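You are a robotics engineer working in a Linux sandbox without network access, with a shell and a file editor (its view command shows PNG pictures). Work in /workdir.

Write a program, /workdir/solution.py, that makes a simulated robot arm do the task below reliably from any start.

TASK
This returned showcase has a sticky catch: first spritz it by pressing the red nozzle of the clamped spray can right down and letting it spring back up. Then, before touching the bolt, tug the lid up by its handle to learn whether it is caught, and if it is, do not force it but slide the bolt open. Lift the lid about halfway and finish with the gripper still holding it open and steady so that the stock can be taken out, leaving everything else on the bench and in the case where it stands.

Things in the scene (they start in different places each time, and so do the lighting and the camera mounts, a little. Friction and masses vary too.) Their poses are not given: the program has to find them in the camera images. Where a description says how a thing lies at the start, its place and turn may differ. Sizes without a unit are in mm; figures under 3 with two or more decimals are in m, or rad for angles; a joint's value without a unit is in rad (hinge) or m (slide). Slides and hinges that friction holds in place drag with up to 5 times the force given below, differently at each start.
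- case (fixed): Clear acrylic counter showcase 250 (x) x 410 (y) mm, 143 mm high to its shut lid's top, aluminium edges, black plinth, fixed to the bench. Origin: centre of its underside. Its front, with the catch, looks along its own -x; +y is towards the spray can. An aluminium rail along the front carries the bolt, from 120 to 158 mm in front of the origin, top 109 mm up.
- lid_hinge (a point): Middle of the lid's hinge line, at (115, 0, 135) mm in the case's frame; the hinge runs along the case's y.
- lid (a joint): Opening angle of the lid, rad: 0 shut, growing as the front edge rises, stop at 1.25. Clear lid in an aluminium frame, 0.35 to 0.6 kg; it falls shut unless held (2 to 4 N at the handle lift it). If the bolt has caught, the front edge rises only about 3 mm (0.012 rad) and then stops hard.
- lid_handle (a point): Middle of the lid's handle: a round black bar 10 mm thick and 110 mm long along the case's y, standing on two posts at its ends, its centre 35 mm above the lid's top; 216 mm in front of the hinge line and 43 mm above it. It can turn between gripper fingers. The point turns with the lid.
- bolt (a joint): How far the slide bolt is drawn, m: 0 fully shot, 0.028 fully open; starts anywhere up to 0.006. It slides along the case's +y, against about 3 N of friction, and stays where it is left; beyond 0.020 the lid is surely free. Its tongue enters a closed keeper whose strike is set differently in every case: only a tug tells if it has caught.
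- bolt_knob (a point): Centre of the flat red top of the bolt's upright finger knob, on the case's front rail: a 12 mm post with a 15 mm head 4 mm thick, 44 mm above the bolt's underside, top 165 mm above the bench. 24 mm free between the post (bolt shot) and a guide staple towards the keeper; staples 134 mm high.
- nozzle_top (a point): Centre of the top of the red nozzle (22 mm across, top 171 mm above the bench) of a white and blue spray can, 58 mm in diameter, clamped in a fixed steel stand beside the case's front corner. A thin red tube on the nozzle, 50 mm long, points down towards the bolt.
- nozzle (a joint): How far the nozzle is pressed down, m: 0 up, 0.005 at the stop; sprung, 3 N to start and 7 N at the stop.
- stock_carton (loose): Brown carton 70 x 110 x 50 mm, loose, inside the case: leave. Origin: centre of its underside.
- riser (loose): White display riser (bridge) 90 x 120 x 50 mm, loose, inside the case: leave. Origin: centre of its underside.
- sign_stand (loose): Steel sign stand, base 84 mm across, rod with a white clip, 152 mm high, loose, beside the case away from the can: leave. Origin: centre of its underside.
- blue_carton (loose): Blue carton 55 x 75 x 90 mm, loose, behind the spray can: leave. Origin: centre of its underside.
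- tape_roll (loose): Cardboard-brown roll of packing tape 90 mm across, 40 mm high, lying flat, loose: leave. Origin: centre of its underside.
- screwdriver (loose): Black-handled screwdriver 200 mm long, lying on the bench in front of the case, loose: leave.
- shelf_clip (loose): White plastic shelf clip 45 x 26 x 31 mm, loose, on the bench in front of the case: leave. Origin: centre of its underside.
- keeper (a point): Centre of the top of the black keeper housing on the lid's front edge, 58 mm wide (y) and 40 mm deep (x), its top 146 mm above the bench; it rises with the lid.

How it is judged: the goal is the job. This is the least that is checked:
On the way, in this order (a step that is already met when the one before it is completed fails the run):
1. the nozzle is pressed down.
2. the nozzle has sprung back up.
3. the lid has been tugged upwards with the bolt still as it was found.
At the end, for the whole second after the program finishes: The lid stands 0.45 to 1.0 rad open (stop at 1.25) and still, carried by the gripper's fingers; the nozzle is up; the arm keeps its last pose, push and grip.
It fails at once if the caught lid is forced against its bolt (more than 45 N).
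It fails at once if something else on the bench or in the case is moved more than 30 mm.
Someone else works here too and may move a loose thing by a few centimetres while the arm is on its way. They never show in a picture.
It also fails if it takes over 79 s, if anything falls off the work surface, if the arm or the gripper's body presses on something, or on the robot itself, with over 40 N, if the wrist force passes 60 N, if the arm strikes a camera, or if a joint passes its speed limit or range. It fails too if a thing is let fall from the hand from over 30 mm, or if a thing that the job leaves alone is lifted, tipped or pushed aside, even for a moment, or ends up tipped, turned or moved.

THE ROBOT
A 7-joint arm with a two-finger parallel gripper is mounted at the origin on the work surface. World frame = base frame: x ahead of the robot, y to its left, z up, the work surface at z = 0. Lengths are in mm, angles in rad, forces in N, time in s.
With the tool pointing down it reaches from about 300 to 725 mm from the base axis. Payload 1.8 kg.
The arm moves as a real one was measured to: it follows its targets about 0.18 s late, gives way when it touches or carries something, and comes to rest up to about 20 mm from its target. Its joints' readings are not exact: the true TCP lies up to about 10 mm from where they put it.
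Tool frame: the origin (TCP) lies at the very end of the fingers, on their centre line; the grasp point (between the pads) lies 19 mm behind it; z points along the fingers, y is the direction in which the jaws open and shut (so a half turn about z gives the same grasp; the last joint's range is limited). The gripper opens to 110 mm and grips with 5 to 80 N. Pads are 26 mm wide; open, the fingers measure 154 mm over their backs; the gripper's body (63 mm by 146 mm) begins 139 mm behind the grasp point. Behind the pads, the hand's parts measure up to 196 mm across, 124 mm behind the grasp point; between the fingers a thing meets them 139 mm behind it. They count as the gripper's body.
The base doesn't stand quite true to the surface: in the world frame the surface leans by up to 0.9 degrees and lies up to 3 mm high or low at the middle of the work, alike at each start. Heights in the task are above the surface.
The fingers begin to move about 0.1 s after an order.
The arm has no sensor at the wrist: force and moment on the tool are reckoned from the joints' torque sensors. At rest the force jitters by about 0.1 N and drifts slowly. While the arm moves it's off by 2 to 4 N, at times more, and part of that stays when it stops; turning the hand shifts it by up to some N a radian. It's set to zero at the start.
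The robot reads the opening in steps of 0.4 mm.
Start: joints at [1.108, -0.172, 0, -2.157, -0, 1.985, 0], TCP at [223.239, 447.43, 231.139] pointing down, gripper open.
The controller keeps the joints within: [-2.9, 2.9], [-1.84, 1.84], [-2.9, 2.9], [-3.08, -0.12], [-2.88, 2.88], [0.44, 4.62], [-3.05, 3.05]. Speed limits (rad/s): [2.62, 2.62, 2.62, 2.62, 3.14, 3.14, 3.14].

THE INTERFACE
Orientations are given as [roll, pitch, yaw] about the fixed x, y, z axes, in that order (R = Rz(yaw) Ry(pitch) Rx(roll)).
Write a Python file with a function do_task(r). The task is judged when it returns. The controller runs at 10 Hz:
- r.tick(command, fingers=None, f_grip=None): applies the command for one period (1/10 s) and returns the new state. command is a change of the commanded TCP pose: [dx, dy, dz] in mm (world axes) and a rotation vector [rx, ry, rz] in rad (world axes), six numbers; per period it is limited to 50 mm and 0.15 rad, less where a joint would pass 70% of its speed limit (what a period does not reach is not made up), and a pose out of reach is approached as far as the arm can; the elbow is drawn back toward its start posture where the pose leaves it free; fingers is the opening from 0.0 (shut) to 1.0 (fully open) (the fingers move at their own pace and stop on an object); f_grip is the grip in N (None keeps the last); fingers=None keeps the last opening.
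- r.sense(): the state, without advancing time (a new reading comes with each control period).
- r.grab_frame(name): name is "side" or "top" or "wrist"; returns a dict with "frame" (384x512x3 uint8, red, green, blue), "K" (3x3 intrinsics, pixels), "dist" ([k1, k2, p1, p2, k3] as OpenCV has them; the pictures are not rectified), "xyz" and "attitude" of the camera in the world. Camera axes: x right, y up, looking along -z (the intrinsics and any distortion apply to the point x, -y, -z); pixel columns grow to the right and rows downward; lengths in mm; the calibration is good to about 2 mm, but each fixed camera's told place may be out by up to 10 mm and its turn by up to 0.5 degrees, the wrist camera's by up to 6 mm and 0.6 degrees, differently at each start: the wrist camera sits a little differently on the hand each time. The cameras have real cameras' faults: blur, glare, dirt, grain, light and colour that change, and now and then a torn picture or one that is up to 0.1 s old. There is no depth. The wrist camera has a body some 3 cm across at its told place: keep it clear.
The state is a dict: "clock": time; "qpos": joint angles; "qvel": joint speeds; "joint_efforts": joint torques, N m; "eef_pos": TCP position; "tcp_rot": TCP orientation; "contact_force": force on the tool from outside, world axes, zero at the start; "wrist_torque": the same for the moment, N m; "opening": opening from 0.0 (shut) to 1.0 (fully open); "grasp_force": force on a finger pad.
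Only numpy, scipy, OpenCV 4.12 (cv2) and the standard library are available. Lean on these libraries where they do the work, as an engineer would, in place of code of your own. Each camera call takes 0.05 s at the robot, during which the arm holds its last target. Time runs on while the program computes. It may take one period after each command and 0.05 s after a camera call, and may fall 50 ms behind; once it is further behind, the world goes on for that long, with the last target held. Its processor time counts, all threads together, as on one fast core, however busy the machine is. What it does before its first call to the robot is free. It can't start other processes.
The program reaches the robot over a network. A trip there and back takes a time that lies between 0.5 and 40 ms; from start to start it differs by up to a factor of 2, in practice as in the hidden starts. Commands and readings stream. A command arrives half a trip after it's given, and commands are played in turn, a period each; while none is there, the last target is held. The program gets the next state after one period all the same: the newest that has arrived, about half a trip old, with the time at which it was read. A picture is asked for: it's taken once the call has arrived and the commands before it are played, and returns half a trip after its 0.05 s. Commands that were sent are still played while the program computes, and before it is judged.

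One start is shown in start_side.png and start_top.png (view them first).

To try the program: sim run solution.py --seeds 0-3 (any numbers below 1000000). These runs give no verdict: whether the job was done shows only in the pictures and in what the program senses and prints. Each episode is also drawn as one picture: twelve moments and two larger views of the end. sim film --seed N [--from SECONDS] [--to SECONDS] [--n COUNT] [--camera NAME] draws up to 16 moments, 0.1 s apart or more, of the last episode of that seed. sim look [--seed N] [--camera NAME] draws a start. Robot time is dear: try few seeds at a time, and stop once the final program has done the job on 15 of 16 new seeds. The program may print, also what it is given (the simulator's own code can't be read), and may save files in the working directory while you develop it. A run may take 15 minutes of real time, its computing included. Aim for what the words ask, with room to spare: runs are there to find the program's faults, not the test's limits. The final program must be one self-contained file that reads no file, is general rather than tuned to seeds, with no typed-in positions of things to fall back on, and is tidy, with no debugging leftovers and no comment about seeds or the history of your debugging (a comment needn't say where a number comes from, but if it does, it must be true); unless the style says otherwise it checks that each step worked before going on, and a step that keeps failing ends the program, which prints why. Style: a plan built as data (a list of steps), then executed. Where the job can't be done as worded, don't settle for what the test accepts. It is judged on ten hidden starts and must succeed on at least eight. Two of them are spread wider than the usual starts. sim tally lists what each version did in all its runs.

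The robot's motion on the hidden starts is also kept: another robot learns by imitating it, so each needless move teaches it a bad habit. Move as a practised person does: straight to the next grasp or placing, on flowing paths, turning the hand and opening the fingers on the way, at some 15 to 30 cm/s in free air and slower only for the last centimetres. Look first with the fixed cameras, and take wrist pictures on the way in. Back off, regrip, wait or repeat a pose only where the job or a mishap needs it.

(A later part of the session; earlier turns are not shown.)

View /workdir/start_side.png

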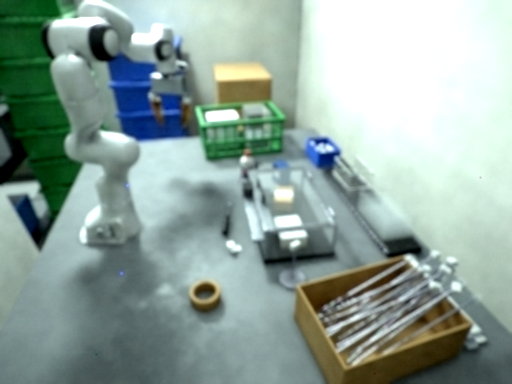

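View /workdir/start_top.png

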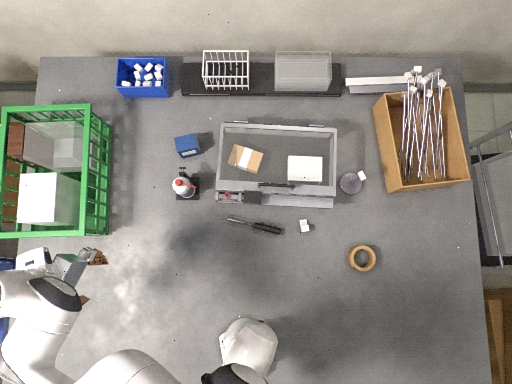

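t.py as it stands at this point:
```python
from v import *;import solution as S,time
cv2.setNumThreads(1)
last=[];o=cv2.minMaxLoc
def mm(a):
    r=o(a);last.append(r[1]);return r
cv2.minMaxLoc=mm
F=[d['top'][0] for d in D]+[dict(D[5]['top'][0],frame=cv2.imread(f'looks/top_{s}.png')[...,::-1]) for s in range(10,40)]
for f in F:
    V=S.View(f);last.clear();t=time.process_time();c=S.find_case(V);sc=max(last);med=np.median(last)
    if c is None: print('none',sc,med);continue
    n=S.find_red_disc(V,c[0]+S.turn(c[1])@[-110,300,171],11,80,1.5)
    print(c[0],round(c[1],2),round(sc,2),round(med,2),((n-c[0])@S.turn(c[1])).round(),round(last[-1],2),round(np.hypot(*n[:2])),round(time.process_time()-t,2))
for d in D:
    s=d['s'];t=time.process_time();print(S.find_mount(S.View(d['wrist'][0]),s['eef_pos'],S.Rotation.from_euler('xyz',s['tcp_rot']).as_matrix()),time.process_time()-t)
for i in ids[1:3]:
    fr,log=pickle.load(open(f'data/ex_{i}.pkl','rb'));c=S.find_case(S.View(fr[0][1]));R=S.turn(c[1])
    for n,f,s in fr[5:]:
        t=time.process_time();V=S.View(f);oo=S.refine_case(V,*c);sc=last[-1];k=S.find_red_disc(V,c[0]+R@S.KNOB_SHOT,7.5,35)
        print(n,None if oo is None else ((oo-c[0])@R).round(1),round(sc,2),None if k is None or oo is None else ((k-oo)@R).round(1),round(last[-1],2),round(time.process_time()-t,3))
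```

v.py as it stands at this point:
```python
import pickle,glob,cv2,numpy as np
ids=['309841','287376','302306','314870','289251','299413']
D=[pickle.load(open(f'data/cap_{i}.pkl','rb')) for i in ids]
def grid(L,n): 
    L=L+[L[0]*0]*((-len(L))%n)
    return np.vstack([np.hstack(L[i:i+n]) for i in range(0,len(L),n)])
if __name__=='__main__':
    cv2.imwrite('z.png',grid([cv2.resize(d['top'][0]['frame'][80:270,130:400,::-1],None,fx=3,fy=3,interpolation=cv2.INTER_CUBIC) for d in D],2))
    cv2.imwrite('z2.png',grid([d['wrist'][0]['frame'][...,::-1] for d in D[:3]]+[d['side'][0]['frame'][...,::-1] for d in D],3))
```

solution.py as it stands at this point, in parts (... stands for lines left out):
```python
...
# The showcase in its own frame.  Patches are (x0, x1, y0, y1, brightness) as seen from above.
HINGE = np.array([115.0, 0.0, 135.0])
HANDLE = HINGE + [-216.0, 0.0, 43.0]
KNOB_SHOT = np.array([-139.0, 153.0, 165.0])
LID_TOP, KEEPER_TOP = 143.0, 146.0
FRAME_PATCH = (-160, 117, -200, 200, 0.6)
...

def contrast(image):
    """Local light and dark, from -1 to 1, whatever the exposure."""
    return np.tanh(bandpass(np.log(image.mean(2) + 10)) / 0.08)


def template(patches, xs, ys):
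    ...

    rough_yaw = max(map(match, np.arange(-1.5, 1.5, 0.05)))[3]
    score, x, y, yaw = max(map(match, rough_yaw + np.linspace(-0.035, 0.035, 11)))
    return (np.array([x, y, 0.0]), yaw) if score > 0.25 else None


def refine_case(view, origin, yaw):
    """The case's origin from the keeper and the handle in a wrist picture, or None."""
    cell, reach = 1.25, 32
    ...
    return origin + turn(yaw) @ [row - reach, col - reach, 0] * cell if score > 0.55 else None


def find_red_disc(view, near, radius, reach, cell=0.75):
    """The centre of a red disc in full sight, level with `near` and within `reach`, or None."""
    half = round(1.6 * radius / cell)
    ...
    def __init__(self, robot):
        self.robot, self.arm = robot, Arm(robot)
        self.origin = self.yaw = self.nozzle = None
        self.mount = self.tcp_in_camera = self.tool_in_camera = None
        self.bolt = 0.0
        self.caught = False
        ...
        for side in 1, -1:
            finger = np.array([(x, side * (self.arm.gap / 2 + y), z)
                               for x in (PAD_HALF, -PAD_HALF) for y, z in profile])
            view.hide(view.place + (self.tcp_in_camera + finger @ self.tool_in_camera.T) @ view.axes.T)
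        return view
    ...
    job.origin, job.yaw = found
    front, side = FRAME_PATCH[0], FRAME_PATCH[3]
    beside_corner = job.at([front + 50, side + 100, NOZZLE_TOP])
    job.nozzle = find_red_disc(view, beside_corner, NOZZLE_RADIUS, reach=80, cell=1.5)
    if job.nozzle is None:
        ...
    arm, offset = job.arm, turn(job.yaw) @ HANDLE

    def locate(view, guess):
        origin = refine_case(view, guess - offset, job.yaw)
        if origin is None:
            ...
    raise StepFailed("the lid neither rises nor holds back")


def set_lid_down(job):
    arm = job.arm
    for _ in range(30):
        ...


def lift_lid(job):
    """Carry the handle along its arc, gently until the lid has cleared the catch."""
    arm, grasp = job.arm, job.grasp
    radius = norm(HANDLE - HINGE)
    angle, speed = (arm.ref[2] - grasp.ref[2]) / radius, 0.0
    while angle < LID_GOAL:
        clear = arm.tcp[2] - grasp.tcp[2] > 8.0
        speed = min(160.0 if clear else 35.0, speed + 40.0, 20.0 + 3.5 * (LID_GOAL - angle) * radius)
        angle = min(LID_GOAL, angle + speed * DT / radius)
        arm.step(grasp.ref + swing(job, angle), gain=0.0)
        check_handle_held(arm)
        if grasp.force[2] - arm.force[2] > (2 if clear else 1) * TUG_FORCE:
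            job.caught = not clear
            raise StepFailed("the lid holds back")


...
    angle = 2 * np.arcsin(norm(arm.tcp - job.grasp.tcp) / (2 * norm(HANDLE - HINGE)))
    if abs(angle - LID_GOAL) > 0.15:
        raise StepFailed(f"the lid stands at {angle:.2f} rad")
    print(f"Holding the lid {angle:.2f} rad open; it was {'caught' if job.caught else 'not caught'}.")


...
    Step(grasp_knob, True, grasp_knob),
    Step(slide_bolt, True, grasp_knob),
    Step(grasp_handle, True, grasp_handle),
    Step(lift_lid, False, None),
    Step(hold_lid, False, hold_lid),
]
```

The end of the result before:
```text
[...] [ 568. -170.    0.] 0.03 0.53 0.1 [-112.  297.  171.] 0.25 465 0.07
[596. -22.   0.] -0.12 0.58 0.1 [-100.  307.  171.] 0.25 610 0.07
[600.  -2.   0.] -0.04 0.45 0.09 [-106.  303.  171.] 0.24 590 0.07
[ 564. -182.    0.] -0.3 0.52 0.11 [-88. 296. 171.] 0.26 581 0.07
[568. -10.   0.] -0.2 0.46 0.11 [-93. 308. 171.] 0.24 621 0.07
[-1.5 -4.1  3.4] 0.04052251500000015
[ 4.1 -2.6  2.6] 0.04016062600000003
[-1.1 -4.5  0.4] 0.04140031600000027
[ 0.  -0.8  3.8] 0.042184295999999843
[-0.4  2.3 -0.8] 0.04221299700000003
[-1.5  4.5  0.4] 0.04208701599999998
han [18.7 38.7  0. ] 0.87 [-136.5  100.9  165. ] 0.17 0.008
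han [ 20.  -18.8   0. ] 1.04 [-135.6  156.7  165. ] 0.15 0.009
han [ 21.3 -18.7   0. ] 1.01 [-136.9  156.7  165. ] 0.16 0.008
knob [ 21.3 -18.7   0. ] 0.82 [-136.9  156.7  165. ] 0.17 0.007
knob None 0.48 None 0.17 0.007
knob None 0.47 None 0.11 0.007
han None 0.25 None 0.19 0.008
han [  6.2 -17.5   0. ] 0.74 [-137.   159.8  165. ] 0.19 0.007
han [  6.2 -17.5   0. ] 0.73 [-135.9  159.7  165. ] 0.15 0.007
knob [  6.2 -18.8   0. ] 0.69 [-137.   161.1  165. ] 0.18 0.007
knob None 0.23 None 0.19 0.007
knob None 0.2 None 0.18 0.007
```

```bash
cd /workdir; python3 - <<'E'
s=open('solution.py').read()
def rep(a,b):
    global s
    assert s.count(a)==1,a
    s=s.replace(a,b)
rep('''    return np.tanh(bandpass(np.log(image.mean(2) + 10)) / 0.08)
''','''    detail = bandpass(np.log(image.mean(2) + 10))
    return np.tanh(detail / (float(detail.std()) + 1e-3))
''')
rep("if score > 0.25 else None\n\n\ndef refine","if score > 0.18 else None\n\n\ndef refine")
rep("-139.0, 153.0","-138.0, 153.0")
rep('''def set_lid_down''','''def confirm_lid_free(job):
    tug_lid(job)
    if job.caught:
        raise StepFailed("the lid is still caught")


def set_lid_down''')
rep('''along its arc, gently until the lid has cleared the catch.''','''along its arc; the bar turns between the fingers.''')
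rep('''        clear = arm.tcp[2] - grasp.tcp[2] > 8.0
''','')
rep("160.0 if clear else 35.0","170.0")
rep("/ radius, 0.0","/ radius, 25.0")
rep('''(2 if clear else 1) * TUG_FORCE:
            job.caught = not clear
''','''2 * TUG_FORCE:
''')
rep('''; it was {'caught' if job.caught else 'not caught'}''','')
rep('''    Step(lift_lid''','''    Step(confirm_lid_free, True, set_lid_down),
    Step(lift_lid''')
open('solution.py','w').write(s)
E
python3 t.py | sed -n '1,16p;43,60p'
cat > harness.py <<'E'

import pickle as _p, sys as _s
_do=do_task
def do_task(r):
    log=[];fr=[];last=[None];J=[None]
    def where():
        f=_s._getframe(2)
        while f.f_back.f_code.co_name!='do_task': f=f.f_back
        j=J[0]=f.f_locals['job'];n=f.f_code.co_name
        if n!=last[0]:
            last[0]=n;a=j.arm;print('%5.1f'%a.state['clock'],n,'tcp',a.tcp.round(1),'F',a.force.round(1),'gap %.1f'%a.gap,'org',None if j.origin is None else j.origin.round(1),'bolt %.1f'%j.bolt)
        return n,j
    class P:
        sense=staticmethod(r.sense)
        def tick(s,*a):
            n,j=where();st=r.tick(*a);log.append((n,j.arm.ref.copy(),j.arm.bias.copy(),st,a));return st
        def grab_frame(s,c):
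            n,j=where();f=r.grab_frame(c);fr.append((n,c,f,j.arm.state,{k:np.copy(v) for k,v in vars(j).items() if k in('origin','yaw','nozzle','mount','tcp_in_camera','tool_in_camera','bolt')}));return f
    seen=[]
    for nm in('find_red_disc','refine_case'):
        def w(*a,_f=globals()[nm],_n=nm,**k):
            o=_f(*a,**k);seen.append((len(fr)-1,_n,o));return o
        globals()[nm]=w
    try:_do(P())
    finally:
        _p.dump((fr,log,seen),open('data/run_%d.pkl'%int(fr[0][2]['xyz'][0]*1000),'wb'));print('id',int(fr[0][2]['xyz'][0]*1000),'mount',J[0].mount,'yaw',J[0].yaw)
E
cat > dev.sh <<'E'
cat solution.py harness.py > dev.py; sim run dev.py --seeds $1
E
cat > show.py <<'E'
import sys;from v import *
np.set_printoptions(suppress=True,linewidth=200)
fr,log,seen=pickle.load(open(f'data/run_{sys.argv[1]}.pkl','rb'))
for n,ref,b,s,a in log:
    if len(sys.argv)<3 or n in sys.argv[2:]: print('%5.2f'%s['clock'],n[:9],'ref',ref.round(1),'e',(s['eef_pos']-ref).round(1),'b',b.round(0),'F',s['contact_force'].round(1),round(s['opening']*110))
for i,n,o in seen: print(i,fr[i][0],round(fr[i][3]['clock'],2),n,None if o is None else o.round(1))
cv2.imwrite('z.png',grid([f[2]['frame'][...,::-1] for f in fr[2:]],4))
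E
sh dev.sh 1; python3 show.py 287376
```

```text
[600. -90.   0.] -0.28 0.51 0.12 [-91. 316. 171.] 0.25 645 0.07
[604. -42.   0.] -0.33 0.46 0.12 [-103.  302.  171.] 0.24 665 0.07
[ 540. -218.    0.] -0.71 0.47 0.11 [-99. 312. 171.] 0.24 675 0.07
[ 560. -138.    0.] -0.31 0.48 0.11 [-114.  302.  171.] 0.26 575 0.07
[620. -86.   0.] 0.15 0.5 0.08 [-95. 301. 171.] 0.25 520 0.07
[ 584. -114.    0.] 0.05 0.47 0.1 [-113.  299.  171.] 0.24 490 0.07
[ 652. -134.    0.] -0.14 0.48 0.09 [-100.  294.  171.] 0.23 619 0.07
[ 508. -122.    0.] -0.26 0.21 0.09 [-92. 314. 171.] 0.17 542 0.07
[564. -54.   0.] -0.06 0.51 0.08 [-104.  299.  171.] 0.26 541 0.07
[636.  54.   0.] 0.0 0.45 0.09 [-106.  312.  171.] 0.21 645 0.07
[616. -98.   0.] 0.14 0.41 0.09 [-98. 307. 171.] 0.27 515 0.07
[608.  58.   0.] -0.11 0.44 0.1 [-97. 292. 171.] 0.25 653 0.07
[568. -66.   0.] -0.27 0.45 0.1 [-97. 288. 171.] 0.25 600 0.07
[ 520. -210.    0.] -0.47 0.48 0.11 [-107.  301.  171.] 0.26 571 0.07
[ 548. -170.    0.] -0.77 0.28 0.1 [-87. 302. 171.] 0.25 704 0.07
[524.  78.   0.] -0.11 0.54 0.09 [-103.  307.  171.] 0.22 601 0.07
han [18.7 38.7  0. ] 0.87 [-137.   100.4  165. ] 0.17 0.01
han [ 20.  -18.8   0. ] 1.01 [-136.3  157.   165. ] 0.15 0.01
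han [ 21.3 -18.7   0. ] 0.98 [-136.8  157.2  165. ] 0.16 0.008
knob [ 21.3 -18.7   0. ] 0.81 [-136.8  157.2  165. ] 0.17 0.007
knob None 0.5 None 0.17 0.007
knob None 0.48 None 0.11 0.007
han None 0.29 None 0.19 0.008
han [  6.2 -17.5   0. ] 0.83 [-137.   159.9  165. ] 0.19 0.007
han [  6.2 -17.5   0. ] 0.81 [-136.   159.8  165. ] 0.15 0.007
knob [  6.2 -18.8   0. ] 0.79 [-137.   161.1  165. ] 0.18 0.008
knob None 0.28 None 0.19 0.007
knob None 0.26 None 0.18 0.007
seed 1: ran (19.08 s)
  peaks (forces smoothed over 0.04 s; joint_speed as a share of its limit): {'wrist_N': 15.39, 'joint_speed': 0.27}
  printed:
      0.0 survey tcp [223.3 447.5 230. ] F [0. 0. 0.] gap 110.0 org None bolt 0.0
      0.0 reach_nozzle tcp [223.3 447.5 230. ] F [0. 0. 0.] gap 110.0 org [604. -42.   0.] bolt 0.0
      3.0 press_nozzle tcp [619.5 265.  184.8] F [-0.6  0.9  0. ] gap 0.4 org [604. -42.   0.] bolt 0.0
      5.0 release_nozzle tcp [625.8 265.9 168.6] F [-2.6  0.9 14.7] gap 0.4 org [604.  -42.    2.6] bolt 0.0
      5.6 grasp_handle tcp [626.1 266.  174.1] F [-1.2  1.5  3.1] gap 0.4 org [604.  -42.    2.6] bolt 0.0
      8.8 tug_lid tcp [525.4 -31.5 163.3] F [-1.6  0.7  0.6] gap 6.7 org [622.4 -65.5   2.6] bolt 1.9
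     10.0 set_lid_down tcp [526.  -31.7 166.4] F [ -0.    1.3 -12.2] gap 6.7 org [622.4 -65.5   2.6] bolt 1.9
     10.8 grasp_knob tcp [526.3 -31.7 163.8] F [1.6 0.8 0.3] gap 32.2 org [622.4 -65.5   2.6] bolt 1.9
    grasp_knob failed: the fingers shut to 9 mm, not on the knob.
    grasp_knob failed: the fingers shut to 9 mm, not on the knob.
    grasp_knob failed: the fingers shut to 9 mm, not on the knob.
    Giving up.
    id 287376 mount [ 4.1 -2.6  2.6] yaw -0.32899999999999896
seed 1 drawn, picture: /workdir/pics/film_9_1.png
1 run
 0.20 reach_noz ref [227.8 445.5 234.3] e [-4.5  2.  -4.3] b [0. 0. 0.] F [-0.  -0.  -0.1] 110
 0.30 reach_noz ref [240.4 439.8 236. ] e [-17.    7.6  -6. ] b [ 0. -0.  0.] F [-0.5  1.3  0.1] 110
 0.40 reach_noz ref [259.6 431.3 236. ] e [-33.2  14.6  -6. ] b [ 1. -0.  1.] F [-1.2  1.9 -0. ] 110
 0.50 reach_noz ref [284.3 420.3 236. ] e [-47.5  20.7  -5.6] b [ 1. -0.  1.] F [-1.9  1.8 -0. ] 110
 0.60 reach_noz ref [308.9 409.3 236. ] e [-52.9  22.4  -4.2] b [ 1. -1.  2.] F [-0.5  1.5 -1.2] 110
 0.70 reach_noz ref [333.6 398.3 236. ] e [-52.   21.2  -2.2] b [ 2. -1.  2.] F [-0.9  0.2 -1.2] 110
 0.80 reach_noz ref [358.2 387.3 236. ] e [-49.4  19.1  -0.5] b [ 3. -1.  2.] F [-0.   0.5 -0.3] 110
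 0.90 reach_noz ref [382.9 376.3 236. ] e [-47.6  17.8   0.5] b [ 3. -1.  2.] F [0.6 1.5 0.7] 110
 1.00 reach_noz ref [407.5 365.3 236. ] e [-46.8  17.4   0.7] b [ 3. -0.  2.] F [-0.2  0.5  0.8] 110
 1.10 reach_noz ref [432.2 354.3 236. ] e [-46.4  17.7   0.5] b [3. 0. 2.] F [ 0.6  0.4 -0.7] 110
 1.20 reach_noz ref [456.9 343.3 236. ] e [-45.9  17.9   0.1] b [3. 0. 2.] F [-0.1  1.3  0.6] 110
 1.30 reach_noz ref [481.5 332.3 236. ] e [-45.5  17.1  -0.2] b [3. 1. 2.] F [-0.2  1.5  1.2] 110
 1.40 reach_noz ref [506.2 321.3 236. ] e [-45.6  16.3  -0.2] b [3. 1. 2.] F [0.3 0.1 0.2] 110
 1.50 reach_noz ref [530.8 310.3 236. ] e [-46.3  16.1  -0. ] b [3. 2. 2.] F [ 0.2  0.9 -0.1] 110
 1.60 reach_noz ref [555.5 299.3 236. ] e [-47.2  16.2   0.2] b [3. 2. 2.] F [ 0.5  0.8 -0.5] 110
 1.70 reach_noz ref [576.2 290.  236. ] e [-44.3  14.7   0.6] b [3. 3. 2.] F [0.3 0.7 0. ] 110
 1.86 reach_noz ref [592.7 282.6 235.2] e [-26.7   6.9   0.8] b [3. 3. 2.] F [0.5 0.4 0.3] 110
 1.96 reach_noz ref [603.5 277.8 227.9] e [-22.7   5.9   6.4] b [3. 4. 2.] F [0.5 1.1 0.7] 110
 2.11 reach_noz ref [610.6 272.5 216.4] e [-11.4   5.5  13.4] b [4. 4. 3.] F [1.2 0.5 0.4] 110
 2.26 reach_noz ref [616.9 267.5 207.1] e [-7.6  5.8 12.8] b [4. 5. 3.] F [1.4 2.  0.2] 110
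 2.36 reach_noz ref [620.1 264.9 199.7] e [-8.   5.2 12.8] b [4. 5. 3.] F [0.9 1.5 0. ] 84
 2.46 reach_noz ref [621.5 263.9 193.8] e [-7.6  2.7 11.3] b [4. 5. 3.] F [ 0.2  1.2 -0.3] 44
 2.56 reach_noz ref [622.  263.5 189. ] e [-7.   0.1  9.1] b [5. 5. 3.] F [0.5 1.3 0. ] 8
 2.66 reach_noz ref [622.2 263.3 185.2] e [-5.7 -0.9  7.3] b [6. 6. 3.] F [ 0.4  0.7 -0.3] 1
 2.76 reach_noz ref [622.3 263.2 185. ] e [-4.5 -0.5  3.2] b [8. 6. 4.] F [ 0.4  1.  -0.6] 0
 2.86 reach_noz ref [622.3 263.2 185. ] e [-3.8  0.5  0.5] b [9. 6. 4.] F [ 0.2  1.2 -0.6] 0
 2.96 reach_noz ref [622.3 263.2 185. ] e [-2.8  1.8 -0.2] b [10.  6.  4.] F [-0.6  0.9  0. ] 0
 3.06 press_noz ref [622.3 263.2 182.5] e [-1.3  3.   2.7] b [11.  5.  4.] F [0.3 1.2 0.7] 0
 3.16 press_noz ref [622.3 263.2 180. ] e [-0.2  3.6  5.3] b [11.  5.  4.] F [0.3 1.2 0.2] 0
 3.26 press_noz ref [622.3 263.2 177.5] e [0.1 3.4 6.7] b [11.  4.  4.] F [0.6 1.1 0.1] 0
 3.36 press_noz ref [622.3 263.2 175. ] e [0.6 3.2 7.1] b [11.  3.  4.] F [-0.3  1.5  0.4] 0
 3.46 press_noz ref [622.3 263.2 172.5] e [1.5 3.2 7.3] b [11.  2.  4.] F [-0.   1.   1.1] 0
 3.56 press_noz ref [622.3 263.2 170. ] e [2.4 3.1 7.3] b [11.  1.  4.] F [ 1.3  1.9 -0.2] 0
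 3.66 press_noz ref [622.3 263.2 167.5] e [3.4 2.8 7.6] b [10.  1.  4.] F [0.6 1.5 0.5] 0
 3.76 press_noz ref [622.3 263.2 165. ] e [3.4 2.8 9.3] b [ 9. -0.  4.] F [-0.4  1.6  2.5] 0
 3.86 press_noz ref [622.3 263.2 162.5] e [ 3.5  2.8 11.6] b [ 9. -1.  4.] F [-0.6  1.9  2.6] 0
 3.96 press_noz ref [622.3 263.2 160. ] e [ 3.5  2.8 13.3] b [ 8. -1.  4.] F [-0.9  1.8  4. ] 0
 4.06 press_noz ref [622.3 263.2 157.5] e [ 3.5  2.8 14.3] b [ 7. -2.  4.] F [-1.3  1.8  4.6] 0
 4.16 press_noz ref [622.3 263.2 155. ] e [ 3.5  2.7 15.1] b [ 6. -2.  4.] F [-1.4  1.7  5.8] 0
 4.26 press_noz ref [622.3 263.2 152.5] e [ 3.6  2.8 16.5] b [ 6. -3.  4.] F [-2.2  0.9  9.6] 0
 4.36 press_noz ref [622.3 263.2 150. ] e [ 3.6  2.7 19.1] b [ 5. -3.  4.] F [-2.5  1.7  8.8] 0
 4.46 press_noz ref [622.3 263.2 147.5] e [ 3.5  2.7 21.5] b [ 5. -4.  4.] F [-2.6  1.1  9.5] 0
 4.56 press_noz ref [622.3 263.2 145. ] e [ 3.5  2.7 23.9] b [ 4. -4.  4.] F [-2.6  1.2 10.8] 0
 4.66 press_noz ref [622.3 263.2 142.5] e [ 3.5  2.7 26.2] b [ 4. -4.  4.] F [-2.9  0.9 12.3] 0
 4.76 press_noz ref [622.3 263.2 140. ] e [ 3.5  2.7 28.6] b [ 4. -5.  4.] F [-2.8  1.1 13.7] 0
 4.86 press_noz ref [622.3 263.2 140. ] e [ 3.5  2.7 28.6] b [ 3. -5.  4.] F [-2.6  1.1 15. ] 0
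 4.96 press_noz ref [622.3 263.2 140. ] e [ 3.5  2.7 28.6] b [ 3. -5.  4.] F [-2.6  0.9 14.7] 0
 5.06 release_n ref [622.3 263.2 147. ] e [ 3.4  2.7 21.6] b [ 3. -5.  4.] F [-2.3  1.1 14.5] 0
 5.16 release_n ref [622.3 263.2 154. ] e [ 3.5  2.7 15. ] b [ 3. -5.  4.] F [-1.5  1.5 11.3] 0
 5.26 release_n ref [622.3 263.2 161. ] e [3.5 2.7 8.3] b [ 2. -5.  4.] F [-1.5  2.   8.4] 0
 5.36 release_n ref [622.3 263.2 168. ] e [3.6 2.7 1.7] b [ 2. -6.  4.] F [-1.5  1.9  6.7] 0
 5.46 release_n ref [622.3 263.2 175. ] e [ 3.9  2.8 -3.7] b [ 2. -6.  4.] F [-2.6  0.8  5.7] 0
 5.56 release_n ref [622.3 263.2 182. ] e [ 3.8  2.8 -7.9] b [ 1. -6.  4.] F [-1.2  1.5  3.1] 0
 5.66 grasp_han ref [622.2 262.9 189. ] e [  4.7   2.2 -11.9] b [ 0. -7.  4.] F [-0.5  1.4 -0.2] 0
 5.76 grasp_han ref [620.8 259.5 202.4] e [  6.7   3.5 -22.9] b [-1. -8.  3.] F [ 0.6  0.9 -0.3] 26
 5.86 grasp_han ref [614.1 243.6 212.6] e [ 12.2  16.5 -28.1] b [-2. -8.  4.] F [ 0.5  0.9 -1.4] 43
 5.96 grasp_han ref [603.7 218.7 212.6] e [ 20.8  35.6 -18.6] b [-3. -7.  5.] F [-0.2  2.5 -1.1] 46
 6.06 grasp_han ref [593.3 193.8 212.6] e [29.7 48.2 -7.3] b [-3. -7.  6.] F [2.5 3.4 0.4] 46
 6.16 grasp_han ref [582.9 168.9 212.6] e [34.  51.7 -0.1] b [-4. -7.  6.] F [0.5 2.6 0. ] 46
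 6.26 grasp_han ref [572.5 144.  212.6] e [33.5 48.7  3.3] b [-5. -7.  6.] F [0.6 2.5 0. ] 46
 6.36 grasp_han ref [562.1 119.1 212.6] e [30.2 43.9  4.7] b [-5. -7.  6.] F [1.  1.3 0. ] 46
 6.46 grasp_han ref [551.7  94.1 212.6] e [27.4 40.7  5.2] b [-6. -7.  6.] F [ 1.5  0.8 -0.7] 46
 6.56 grasp_han ref [541.3  69.2 212.6] e [25.  39.4  5. ] b [-7. -7.  5.] F [ 1.7  2.6 -0.6] 46
 6.66 grasp_han ref [530.9  44.3 212.6] e [22.7 39.2  4.4] b [-7. -6.  5.] F [0.4 1.8 0.1] 46
 6.76 grasp_han ref [521.9  22.9 212.6] e [19.2 36.1  3.8] b [-7. -5.  4.] F [0.8 0.2 0.3] 46
 6.91 grasp_han ref [519.8  -0.4 212.3] e [ 4.  26.2  3.5] b [-7. -4.  4.] F [ 0.3 -0.1 -0.7] 46
 7.01 grasp_han ref [519.7 -19.2 207.3] e [-3.3 29.1  8.6] b [-7. -4.  4.] F [0.6 0.8 0.5] 46
 7.17 grasp_han ref [522.8 -28.1 196.1] e [-11.1  14.3  16.9] b [-7. -3.  3.] F [-0.1  0.6 -0.6] 46
 7.32 grasp_han ref [525.2 -30.9 186.6] e [-13.5   3.9  19. ] b [-5. -3.  2.] F [-0.1  0.2  1.1] 46
 7.42 grasp_han ref [526.2 -32.1 179. ] e [-13.7   1.7  20.3] b [-4. -3.  1.] F [-0.7  0.4  0.8] 46
 7.52 grasp_han ref [526.6 -32.5 172.9] e [-12.    0.6  18.4] b [-2. -3.  0.] F [-0.4  1.1  1.6] 46
 7.62 grasp_han ref [526.7 -32.7 168.1] e [-9.8 -0.4 14.4] b [ 0. -2. -1.] F [ 0.4  1.4 -0.3] 46
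 7.72 grasp_han ref [526.8 -32.8 164.2] e [-7.7 -1.5 10. ] b [ 2. -2. -2.] F [1. 1. 1.] 46
 7.82 grasp_han ref [526.8 -32.8 163.6] e [-5.6 -2.2  3.8] b [ 4. -2. -2.] F [0.8 0.6 0.8] 46
 7.92 grasp_han ref [526.8 -32.8 163.6] e [-4.  -2.4 -1.2] b [ 6. -1. -2.] F [ 0.5  0.1 -0.2] 46
 8.02 grasp_han ref [526.8 -32.8 163.6] e [-3.3 -2.1 -3.9] b [ 7. -0. -2.] F [ 1.8 -0.1  0.6] 46
 8.12 grasp_han ref [526.8 -32.8 163.6] e [-3.  -1.5 -4.6] b [ 8.  0. -0.] F [1.  0.3 1.2] 46
 8.22 grasp_han ref [526.8 -32.8 163.6] e [-2.7 -0.8 -4.4] b [9. 1. 1.] F [1.2 0.8 0.5] 46
 8.32 grasp_han ref [526.8 -32.8 163.6] e [-1.7 -0.3 -3.6] b [10.  1.  2.] F [0.6 0.1 0.6] 46
 8.42 grasp_han ref [526.8 -32.8 163.6] e [-0.3  0.  -2.3] b [10.  1.  3.] F [0.2 0.8 0.1] 46
 8.52 grasp_han ref [526.8 -32.8 163.6] e [ 1.2  0.1 -0.9] b [11.  1.  4.] F [-0.1  0.8  0.3] 46
 8.62 grasp_han ref [526.8 -32.8 163.6] e [2.3 0.1 0.1] b [11.  1.  4.] F [-0.2  1.   0. ] 20
 8.72 grasp_han ref [526.8 -32.8 163.6] e [-1.5  1.2 -0.2] b [11.  1.  4.] F [-1.4  2.2  0.4] 7
 8.82 grasp_han ref [526.8 -32.8 163.6] e [-1.5  1.3 -0.3] b [11.  1.  4.] F [-1.6  0.7  0.6] 7
 8.92 tug_lid ref [526.8 -32.8 166.1] e [-1.5  1.3 -2.8] b [11.  1.  4.] F [-1.7  1.   0.3] 7
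 9.02 tug_lid ref [526.8 -32.8 168.6] e [-1.5  1.3 -5.2] b [11.  1.  4.] F [-1.6  0.9 -0.2] 7
 9.12 tug_lid ref [526.8 -32.8 171.1] e [-1.4  1.3 -7.7] b [11.  1.  4.] F [-1.9  0.8 -1. ] 7
 9.22 tug_lid ref [526.8 -32.8 173.6] e [ -1.4   1.3 -10.1] b [11.  1.  4.] F [-2.1  0.9 -1.8] 7
 9.32 tug_lid ref [526.8 -32.8 176.1] e [ -1.3   1.3 -12.6] b [11.  1.  4.] F [-2.5  1.1 -2.8] 7
 9.42 tug_lid ref [526.8 -32.8 178.6] e [ -1.3   1.3 -15. ] b [11.  1.  4.] F [-2.7  1.  -3.2] 7
 9.52 tug_lid ref [526.8 -32.8 181.1] e [ -1.1   1.2 -16.7] b [11.  1.  4.] F [-2.5  1.  -3. ] 7
 9.62 tug_lid ref [526.8 -32.8 183.6] e [ -0.9   1.1 -17.7] b [11.  1.  4.] F [-2.7  1.7 -2.8] 7
 9.72 tug_lid ref [526.8 -32.8 186.1] e [ -0.9   1.1 -19.9] b [11.  1.  4.] F [-0.9  1.2 -7.4] 7
 9.82 tug_lid ref [526.8 -32.8 188.6] e [ -0.9   1.1 -22.4] b [11.  1.  4.] F [-1.2  1.4 -8.1] 7
 9.92 tug_lid ref [526.8 -32.8 191.1] e [ -0.8   1.1 -24.8] b [11.  1.  4.] F [ -0.7   1.2 -10.2] 7
10.02 tug_lid ref [526.8 -32.8 193.6] e [ -0.8   1.1 -27.2] b [11.  1.  4.] F [ -0.    1.3 -12.2] 7
10.12 set_lid_d ref [526.8 -32.8 188.6] e [ -0.8   1.1 -22.2] b [11.  1.  4.] F [  0.4   1.2 -13.4] 7
10.22 set_lid_d ref [526.8 -32.8 183.6] e [ -0.9   1.1 -17.3] b [11.  1.  4.] F [  0.3   1.1 -11. ] 7
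10.32 set_lid_d ref [526.8 -32.8 178.6] e [ -0.9   1.1 -12.4] b [11.  1.  4.] F [-0.4  1.1 -8.3] 7
10.42 set_lid_d ref [526.8 -32.8 173.6] e [-0.9  1.1 -7.5] b [11.  1.  4.] F [-0.8  1.3 -6. ] 7
10.52 set_lid_d ref [526.8 -32.8 168.6] e [-1.   1.1 -2.6] b [11.  1.  4.] F [-1.2  1.3 -3.3] 7
10.62 set_lid_d ref [526.8 -32.8 163.6] e [-1.   1.1  2.2] b [11.  1.  4.] F [-1.2  1.5 -2.3] 7
10.72 set_lid_d ref [526.8 -32.8 163.6] e [-1.4  1.2  1.1] b [11.  1.  4.] F [ 0.1  1.1 -2.4] 7
10.82 set_lid_d ref [526.8 -32.8 163.6] e [-0.6  1.1  0.2] b [11.  1.  4.] F [1.6 0.8 0.3] 32
10.92 grasp_kno ref [526.8 -32.6 170.6] e [ 0.5  0.6 -6.5] b [11.  1.  4.] F [ 1.6  1.1 -0. ] 44
11.02 grasp_kno ref [527.  -30.9 184.5] e [  1.6  -1.3 -19.2] b [10.  1.  4.] F [ 1.2  1.4 -0.9] 46
11.12 grasp_kno ref [527.9 -21.  202.4] e [  5.2 -11.1 -32.8] b [10.  1.  4.] F [ 0.5  0.6 -2.4] 46
11.22 grasp_kno ref [530.4   5.2 205.6] e [  7.4 -34.6 -26.3] b [9. 1. 4.] F [ 0.2 -1.5 -1.4] 46
11.32 grasp_kno ref [533.   32.1 205.6] e [  8.2 -51.4 -13.7] b [8. 1. 4.] F [ 1.5 -0.9  0.6] 46
11.42 grasp_kno ref [535.5  59.  205.6] e [  8.6 -57.3  -4.2] b [8. 1. 5.] F [ 1.2 -1.6  0.5] 46
11.52 grasp_kno ref [538.   84.6 205.6] e [  7.8 -54.3   0.2] b [7. 1. 5.] F [1.4 0.1 0.2] 46
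11.67 grasp_kno ref [540.8 106.  205.6] e [  3.4 -31.7   2.3] b [6. 1. 5.] F [ 0.3  1.1 -0.3] 46
11.77 grasp_kno ref [542.7 122.1 201.8] e [  0.7 -27.5   6.1] b [5. 1. 5.] F [ 0.4  1.8 -0.8] 46
11.92 grasp_kno ref [542.8 128.  190.3] e [  1.1 -11.8  15.6] b [4. 1. 5.] F [1.1 1.6 0.1] 46
12.02 grasp_kno ref [542.7 128.5 179.8] e [-0.2 -4.7 21.4] b [4. 1. 4.] F [1.7 0.6 0.6] 46
12.18 grasp_kno ref [542.2 129.1 171.3] e [-2.5 -2.6 17.5] b [4. 1. 3.] F [ 1.   1.2 -0.7] 46
12.28 grasp_kno ref [542.  129.3 164.6] e [-1.3 -2.4 17.1] b [5. 2. 2.] F [0.4 0.9 1.1] 46
12.38 grasp_kno ref [541.9 129.4 159.2] e [ 0.4 -1.8 15. ] b [5. 2. 0.] F [0.1 0.6 0.4] 46
12.47 grasp_kno ref [541.9 129.5 154.9] e [ 1.4 -1.3 11.5] b [ 5.  3. -1.] F [0.9 1.3 1.3] 46
12.57 grasp_kno ref [541.9 129.5 152.6] e [ 1.6 -0.5  6.6] b [ 5.  3. -2.] F [0.4 1.7 1.1] 46
12.68 grasp_kno ref [541.9 129.5 152.6] e [1.3 0.5 1. ] b [ 4.  3. -2.] F [0.7 2.  1.2] 46
12.78 grasp_kno ref [541.9 129.5 152.6] e [ 0.7  1.1 -2.1] b [ 4.  3. -1.] F [-0.1  1.3  0.3] 46
12.88 grasp_kno ref [541.9 129.5 152.6] e [ 0.3  1.4 -2.7] b [ 4.  3. -1.] F [0.4 1.3 0.4] 20
12.97 grasp_kno ref [541.9 129.5 152.6] e [-0.7  1.7 -2.7] b [ 4.  3. -1.] F [-1.6  1.6  0.5] 9
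13.07 grasp_kno ref [541.9 129.5 152.6] e [-0.7  1.7 -2.7] b [ 4.  3. -1.] F [-1.3  1.2  1.6] 9
13.18 grasp_kno ref [541.9 129.5 152.6] e [-0.7  1.7 -2.7] b [ 4.  3. -1.] F [-1.3  0.6  1.8] 9
13.28 grasp_kno ref [541.9 129.5 152.6] e [-0.4  1.9 -2.7] b [ 4.  3. -1.] F [1.  1.  0.6] 34
13.38 grasp_kno ref [541.9 129.5 159.6] e [ 0.   1.6 -9.7] b [ 4.  3. -1.] F [1.2 0.9 0.6] 45
13.47 grasp_kno ref [541.9 129.5 173.6] e [  0.2   1.2 -23.5] b [ 4.  2. -1.] F [1.1 1.3 0.2] 46
13.62 grasp_kno ref [541.4 132.  194.1] e [  4.4  -1.  -38.1] b [4. 2. 0.] F [ 0.4  0.7 -2.1] 46
13.72 grasp_kno ref [541.2 129.7 203.2] e [  7.1   2.1 -37.3] b [4. 2. 1.] F [ 0.4  1.8 -2.7] 46
13.88 grasp_kno ref [541.2 130.  190.1] e [ 8.4  2.3 -2.5] b [3. 2. 3.] F [0.9 1.8 0.2] 46
13.97 grasp_kno ref [541.1 130.1 179.6] e [ 9.5  1.8 15.9] b [2. 2. 4.] F [0.3 1.2 1.4] 46
14.12 grasp_kno ref [541.1 130.2 171.2] e [ 5.8  0.6 20.1] b [0. 1. 5.] F [0.8 1.4 0.7] 46
14.22 grasp_kno ref [541.1 130.2 164.5] e [ 0.6 -0.6 19.9] b [-1.  1.  3.] F [1.8 1.5 0.7] 46
14.32 grasp_kno ref [541.1 130.2 159.1] e [-2.5 -1.2 17.5] b [-1.  1.  1.] F [0.3 0.9 0.3] 46
14.43 grasp_kno ref [541.1 130.2 154.8] e [-4.  -1.3 13.5] b [-1.  2. -1.] F [ 0.9  1.1 -0.5] 46
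14.53 grasp_kno ref [541.1 130.2 152.6] e [-4.6 -1.2  7.9] b [ 1.  2. -2.] F [ 0.3  1.3 -0.4] 46
14.62 grasp_kno ref [541.1 130.2 152.6] e [-4.6 -0.9  1.8] b [ 2.  2. -3.] F [ 1.   1.7 -0.4] 46
14.72 grasp_kno ref [541.1 130.2 152.6] e [-4.  -0.6 -2. ] b [ 3.  3. -2.] F [1.3 1.1 0.4] 46
14.82 grasp_kno ref [541.1 130.2 152.6] e [-3.5 -0.5 -3.6] b [ 5.  3. -2.] F [0.7 1.1 1.3] 46
14.93 grasp_kno ref [541.1 130.2 152.6] e [-3.4 -0.5 -3.7] b [ 6.  3. -1.] F [-0.1  1.3  1.8] 46
15.03 grasp_kno ref [541.1 130.2 152.6] e [-3.3 -0.5 -3.7] b [7. 3. 0.] F [0.1 1.2 1.5] 46
15.12 grasp_kno ref [541.1 130.2 152.6] e [-3.  -0.5 -3.4] b [8. 3. 1.] F [0.3 0.8 0.9] 46
15.22 grasp_kno ref [541.1 130.2 152.6] e [-2.2 -0.5 -2.7] b [9. 3. 2.] F [ 0.4  1.  -0.3] 46
15.32 grasp_kno ref [541.1 130.2 152.6] e [-1.  -0.4 -1.6] b [9. 4. 3.] F [ 0.5  0.9 -0.9] 46
15.43 grasp_kno ref [541.1 130.2 152.6] e [ 0.3 -0.2 -0.4] b [9. 4. 4.] F [ 0.9  0.7 -0.2] 46
15.53 grasp_kno ref [541.1 130.2 152.6] e [ 1.3 -0.   0.6] b [9. 4. 4.] F [ 0.7  0.6 -0.6] 20
15.62 grasp_kno ref [541.1 130.2 152.6] e [0.  0.4 0.6] b [9. 4. 4.] F [-1.6  1.3  0.7] 9
15.72 grasp_kno ref [541.1 130.2 152.6] e [0.  0.5 0.6] b [9. 4. 4.] F [-2.   0.3  0.7] 9
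15.82 grasp_kno ref [541.1 130.2 152.6] e [0.  0.5 0.6] b [9. 4. 4.] F [-2.2  0.4  0.4] 9
15.93 grasp_kno ref [541.1 130.2 152.6] e [0.3 0.7 0.8] b [9. 4. 4.] F [-0.6  0.7 -1. ] 34
16.02 grasp_kno ref [541.1 130.2 159.6] e [ 0.7  0.6 -5.9] b [9. 4. 4.] F [-0.8  0.2 -0.6] 45
16.12 grasp_kno ref [541.1 130.2 173.6] e [  2.2   0.7 -18.5] b [9. 4. 3.] F [-0.3 -0.1 -1. ] 46
16.28 grasp_kno ref [540.7 132.7 194.2] e [  9.7  -0.2 -31.2] b [9. 3. 3.] F [ 0.6  1.6 -1.1] 46
16.38 grasp_kno ref [541.2 129.8 203.6] e [ 11.2   3.7 -32. ] b [8. 3. 4.] F [ 0.6 -0.1 -1.8] 46
16.53 grasp_kno ref [541.2 130.  190.4] e [12.5  4.   0.3] b [7. 3. 5.] F [0.6 2.1 0.9] 46
16.63 grasp_kno ref [541.1 130.1 179.9] e [13.6  3.3 17.7] b [5. 3. 6.] F [0.2 1.7 1.5] 46
16.78 grasp_kno ref [541.1 130.2 171.4] e [ 9.3  1.7 21.4] b [3. 2. 6.] F [ 1.3 -0.1  0.4] 46
16.88 grasp_kno ref [541.1 130.2 164.6] e [ 3.9  0.4 21.4] b [2. 2. 5.] F [1.1 0.7 0.2] 46
16.98 grasp_kno ref [541.1 130.2 159.2] e [ 0.7 -0.2 19. ] b [1. 2. 3.] F [-0.1  0.1  1.1] 46
17.08 grasp_kno ref [541.1 130.2 154.9] e [-1.  -0.4 15.1] b [1. 2. 1.] F [1.  0.7 0.3] 46
17.18 grasp_kno ref [541.1 130.2 152.6] e [-2.2 -0.5  9.5] b [ 1.  2. -1.] F [0.4 2.3 0.4] 46
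17.28 grasp_kno ref [541.1 130.2 152.6] e [-2.8 -0.6  3.1] b [ 2.  2. -2.] F [0.8 0.8 0.7] 46
17.38 grasp_kno ref [541.1 130.2 152.6] e [-3.  -0.6 -1.1] b [ 3.  2. -2.] F [ 1.4  0.9 -1.1] 46
17.48 grasp_kno ref [541.1 130.2 152.6] e [-2.6 -0.5 -2.7] b [ 4.  2. -2.] F [1.3 1.1 0. ] 46
17.58 grasp_kno ref [541.1 130.2 152.6] e [-2.4 -0.5 -2.9] b [ 4.  2. -2.] F [1.2 0.9 0.3] 20
17.68 grasp_kno ref [541.1 130.2 152.6] e [-0.4 -0.9 -2.9] b [ 4.  2. -2.] F [-2.5  0.6  1.4] 9
17.78 grasp_kno ref [541.1 130.2 152.6] e [-0.4 -0.8 -2.9] b [ 4.  2. -2.] F [-2.1  1.   1.8] 9
0 survey 0.0 find_red_disc [604.3 277.5 171. ]
2 reach_nozzle 1.7 find_red_disc None
3 reach_nozzle 1.96 find_red_disc [622.3 263.2 166. ]
4 reach_nozzle 2.11 find_red_disc [622.3 263.2 166. ]
5 grasp_handle 6.76 refine_case [620.9 -62.3   2.6]
5 grasp_handle 6.76 find_red_disc [542.7 127.6 167.6]
6 grasp_handle 7.01 refine_case [621.2 -65.1   2.6]
6 grasp_handle 7.01 find_red_disc [543.1 125.6 167.6]
7 grasp_handle 7.17 refine_case [622.4 -65.5   2.6]
7 grasp_handle 7.17 find_red_disc [543.5 125.2 167.6]
8 grasp_knob 11.52 find_red_disc [543.4 127.2 167.6]
9 grasp_knob 11.77 find_red_disc [542.6 128.7 167.6]
10 grasp_knob 12.02 find_red_disc [541.9 129.5 167.6]
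11 grasp_knob 13.47 find_red_disc [541.1 130.2 167.6]
12 grasp_knob 13.72 find_red_disc [541.1 130.2 167.6]
13 grasp_knob 13.97 find_red_disc [541.1 130.2 167.6]
14 grasp_knob 16.12 find_red_disc [541.1 130.2 167.6]
15 grasp_knob 16.38 find_red_disc [541.1 130.2 167.6]
16 grasp_knob 16.63 find_red_disc [541.1 130.2 167.6]
```

View /workdir/z.png

View /workdir/pics/film_9_1.png

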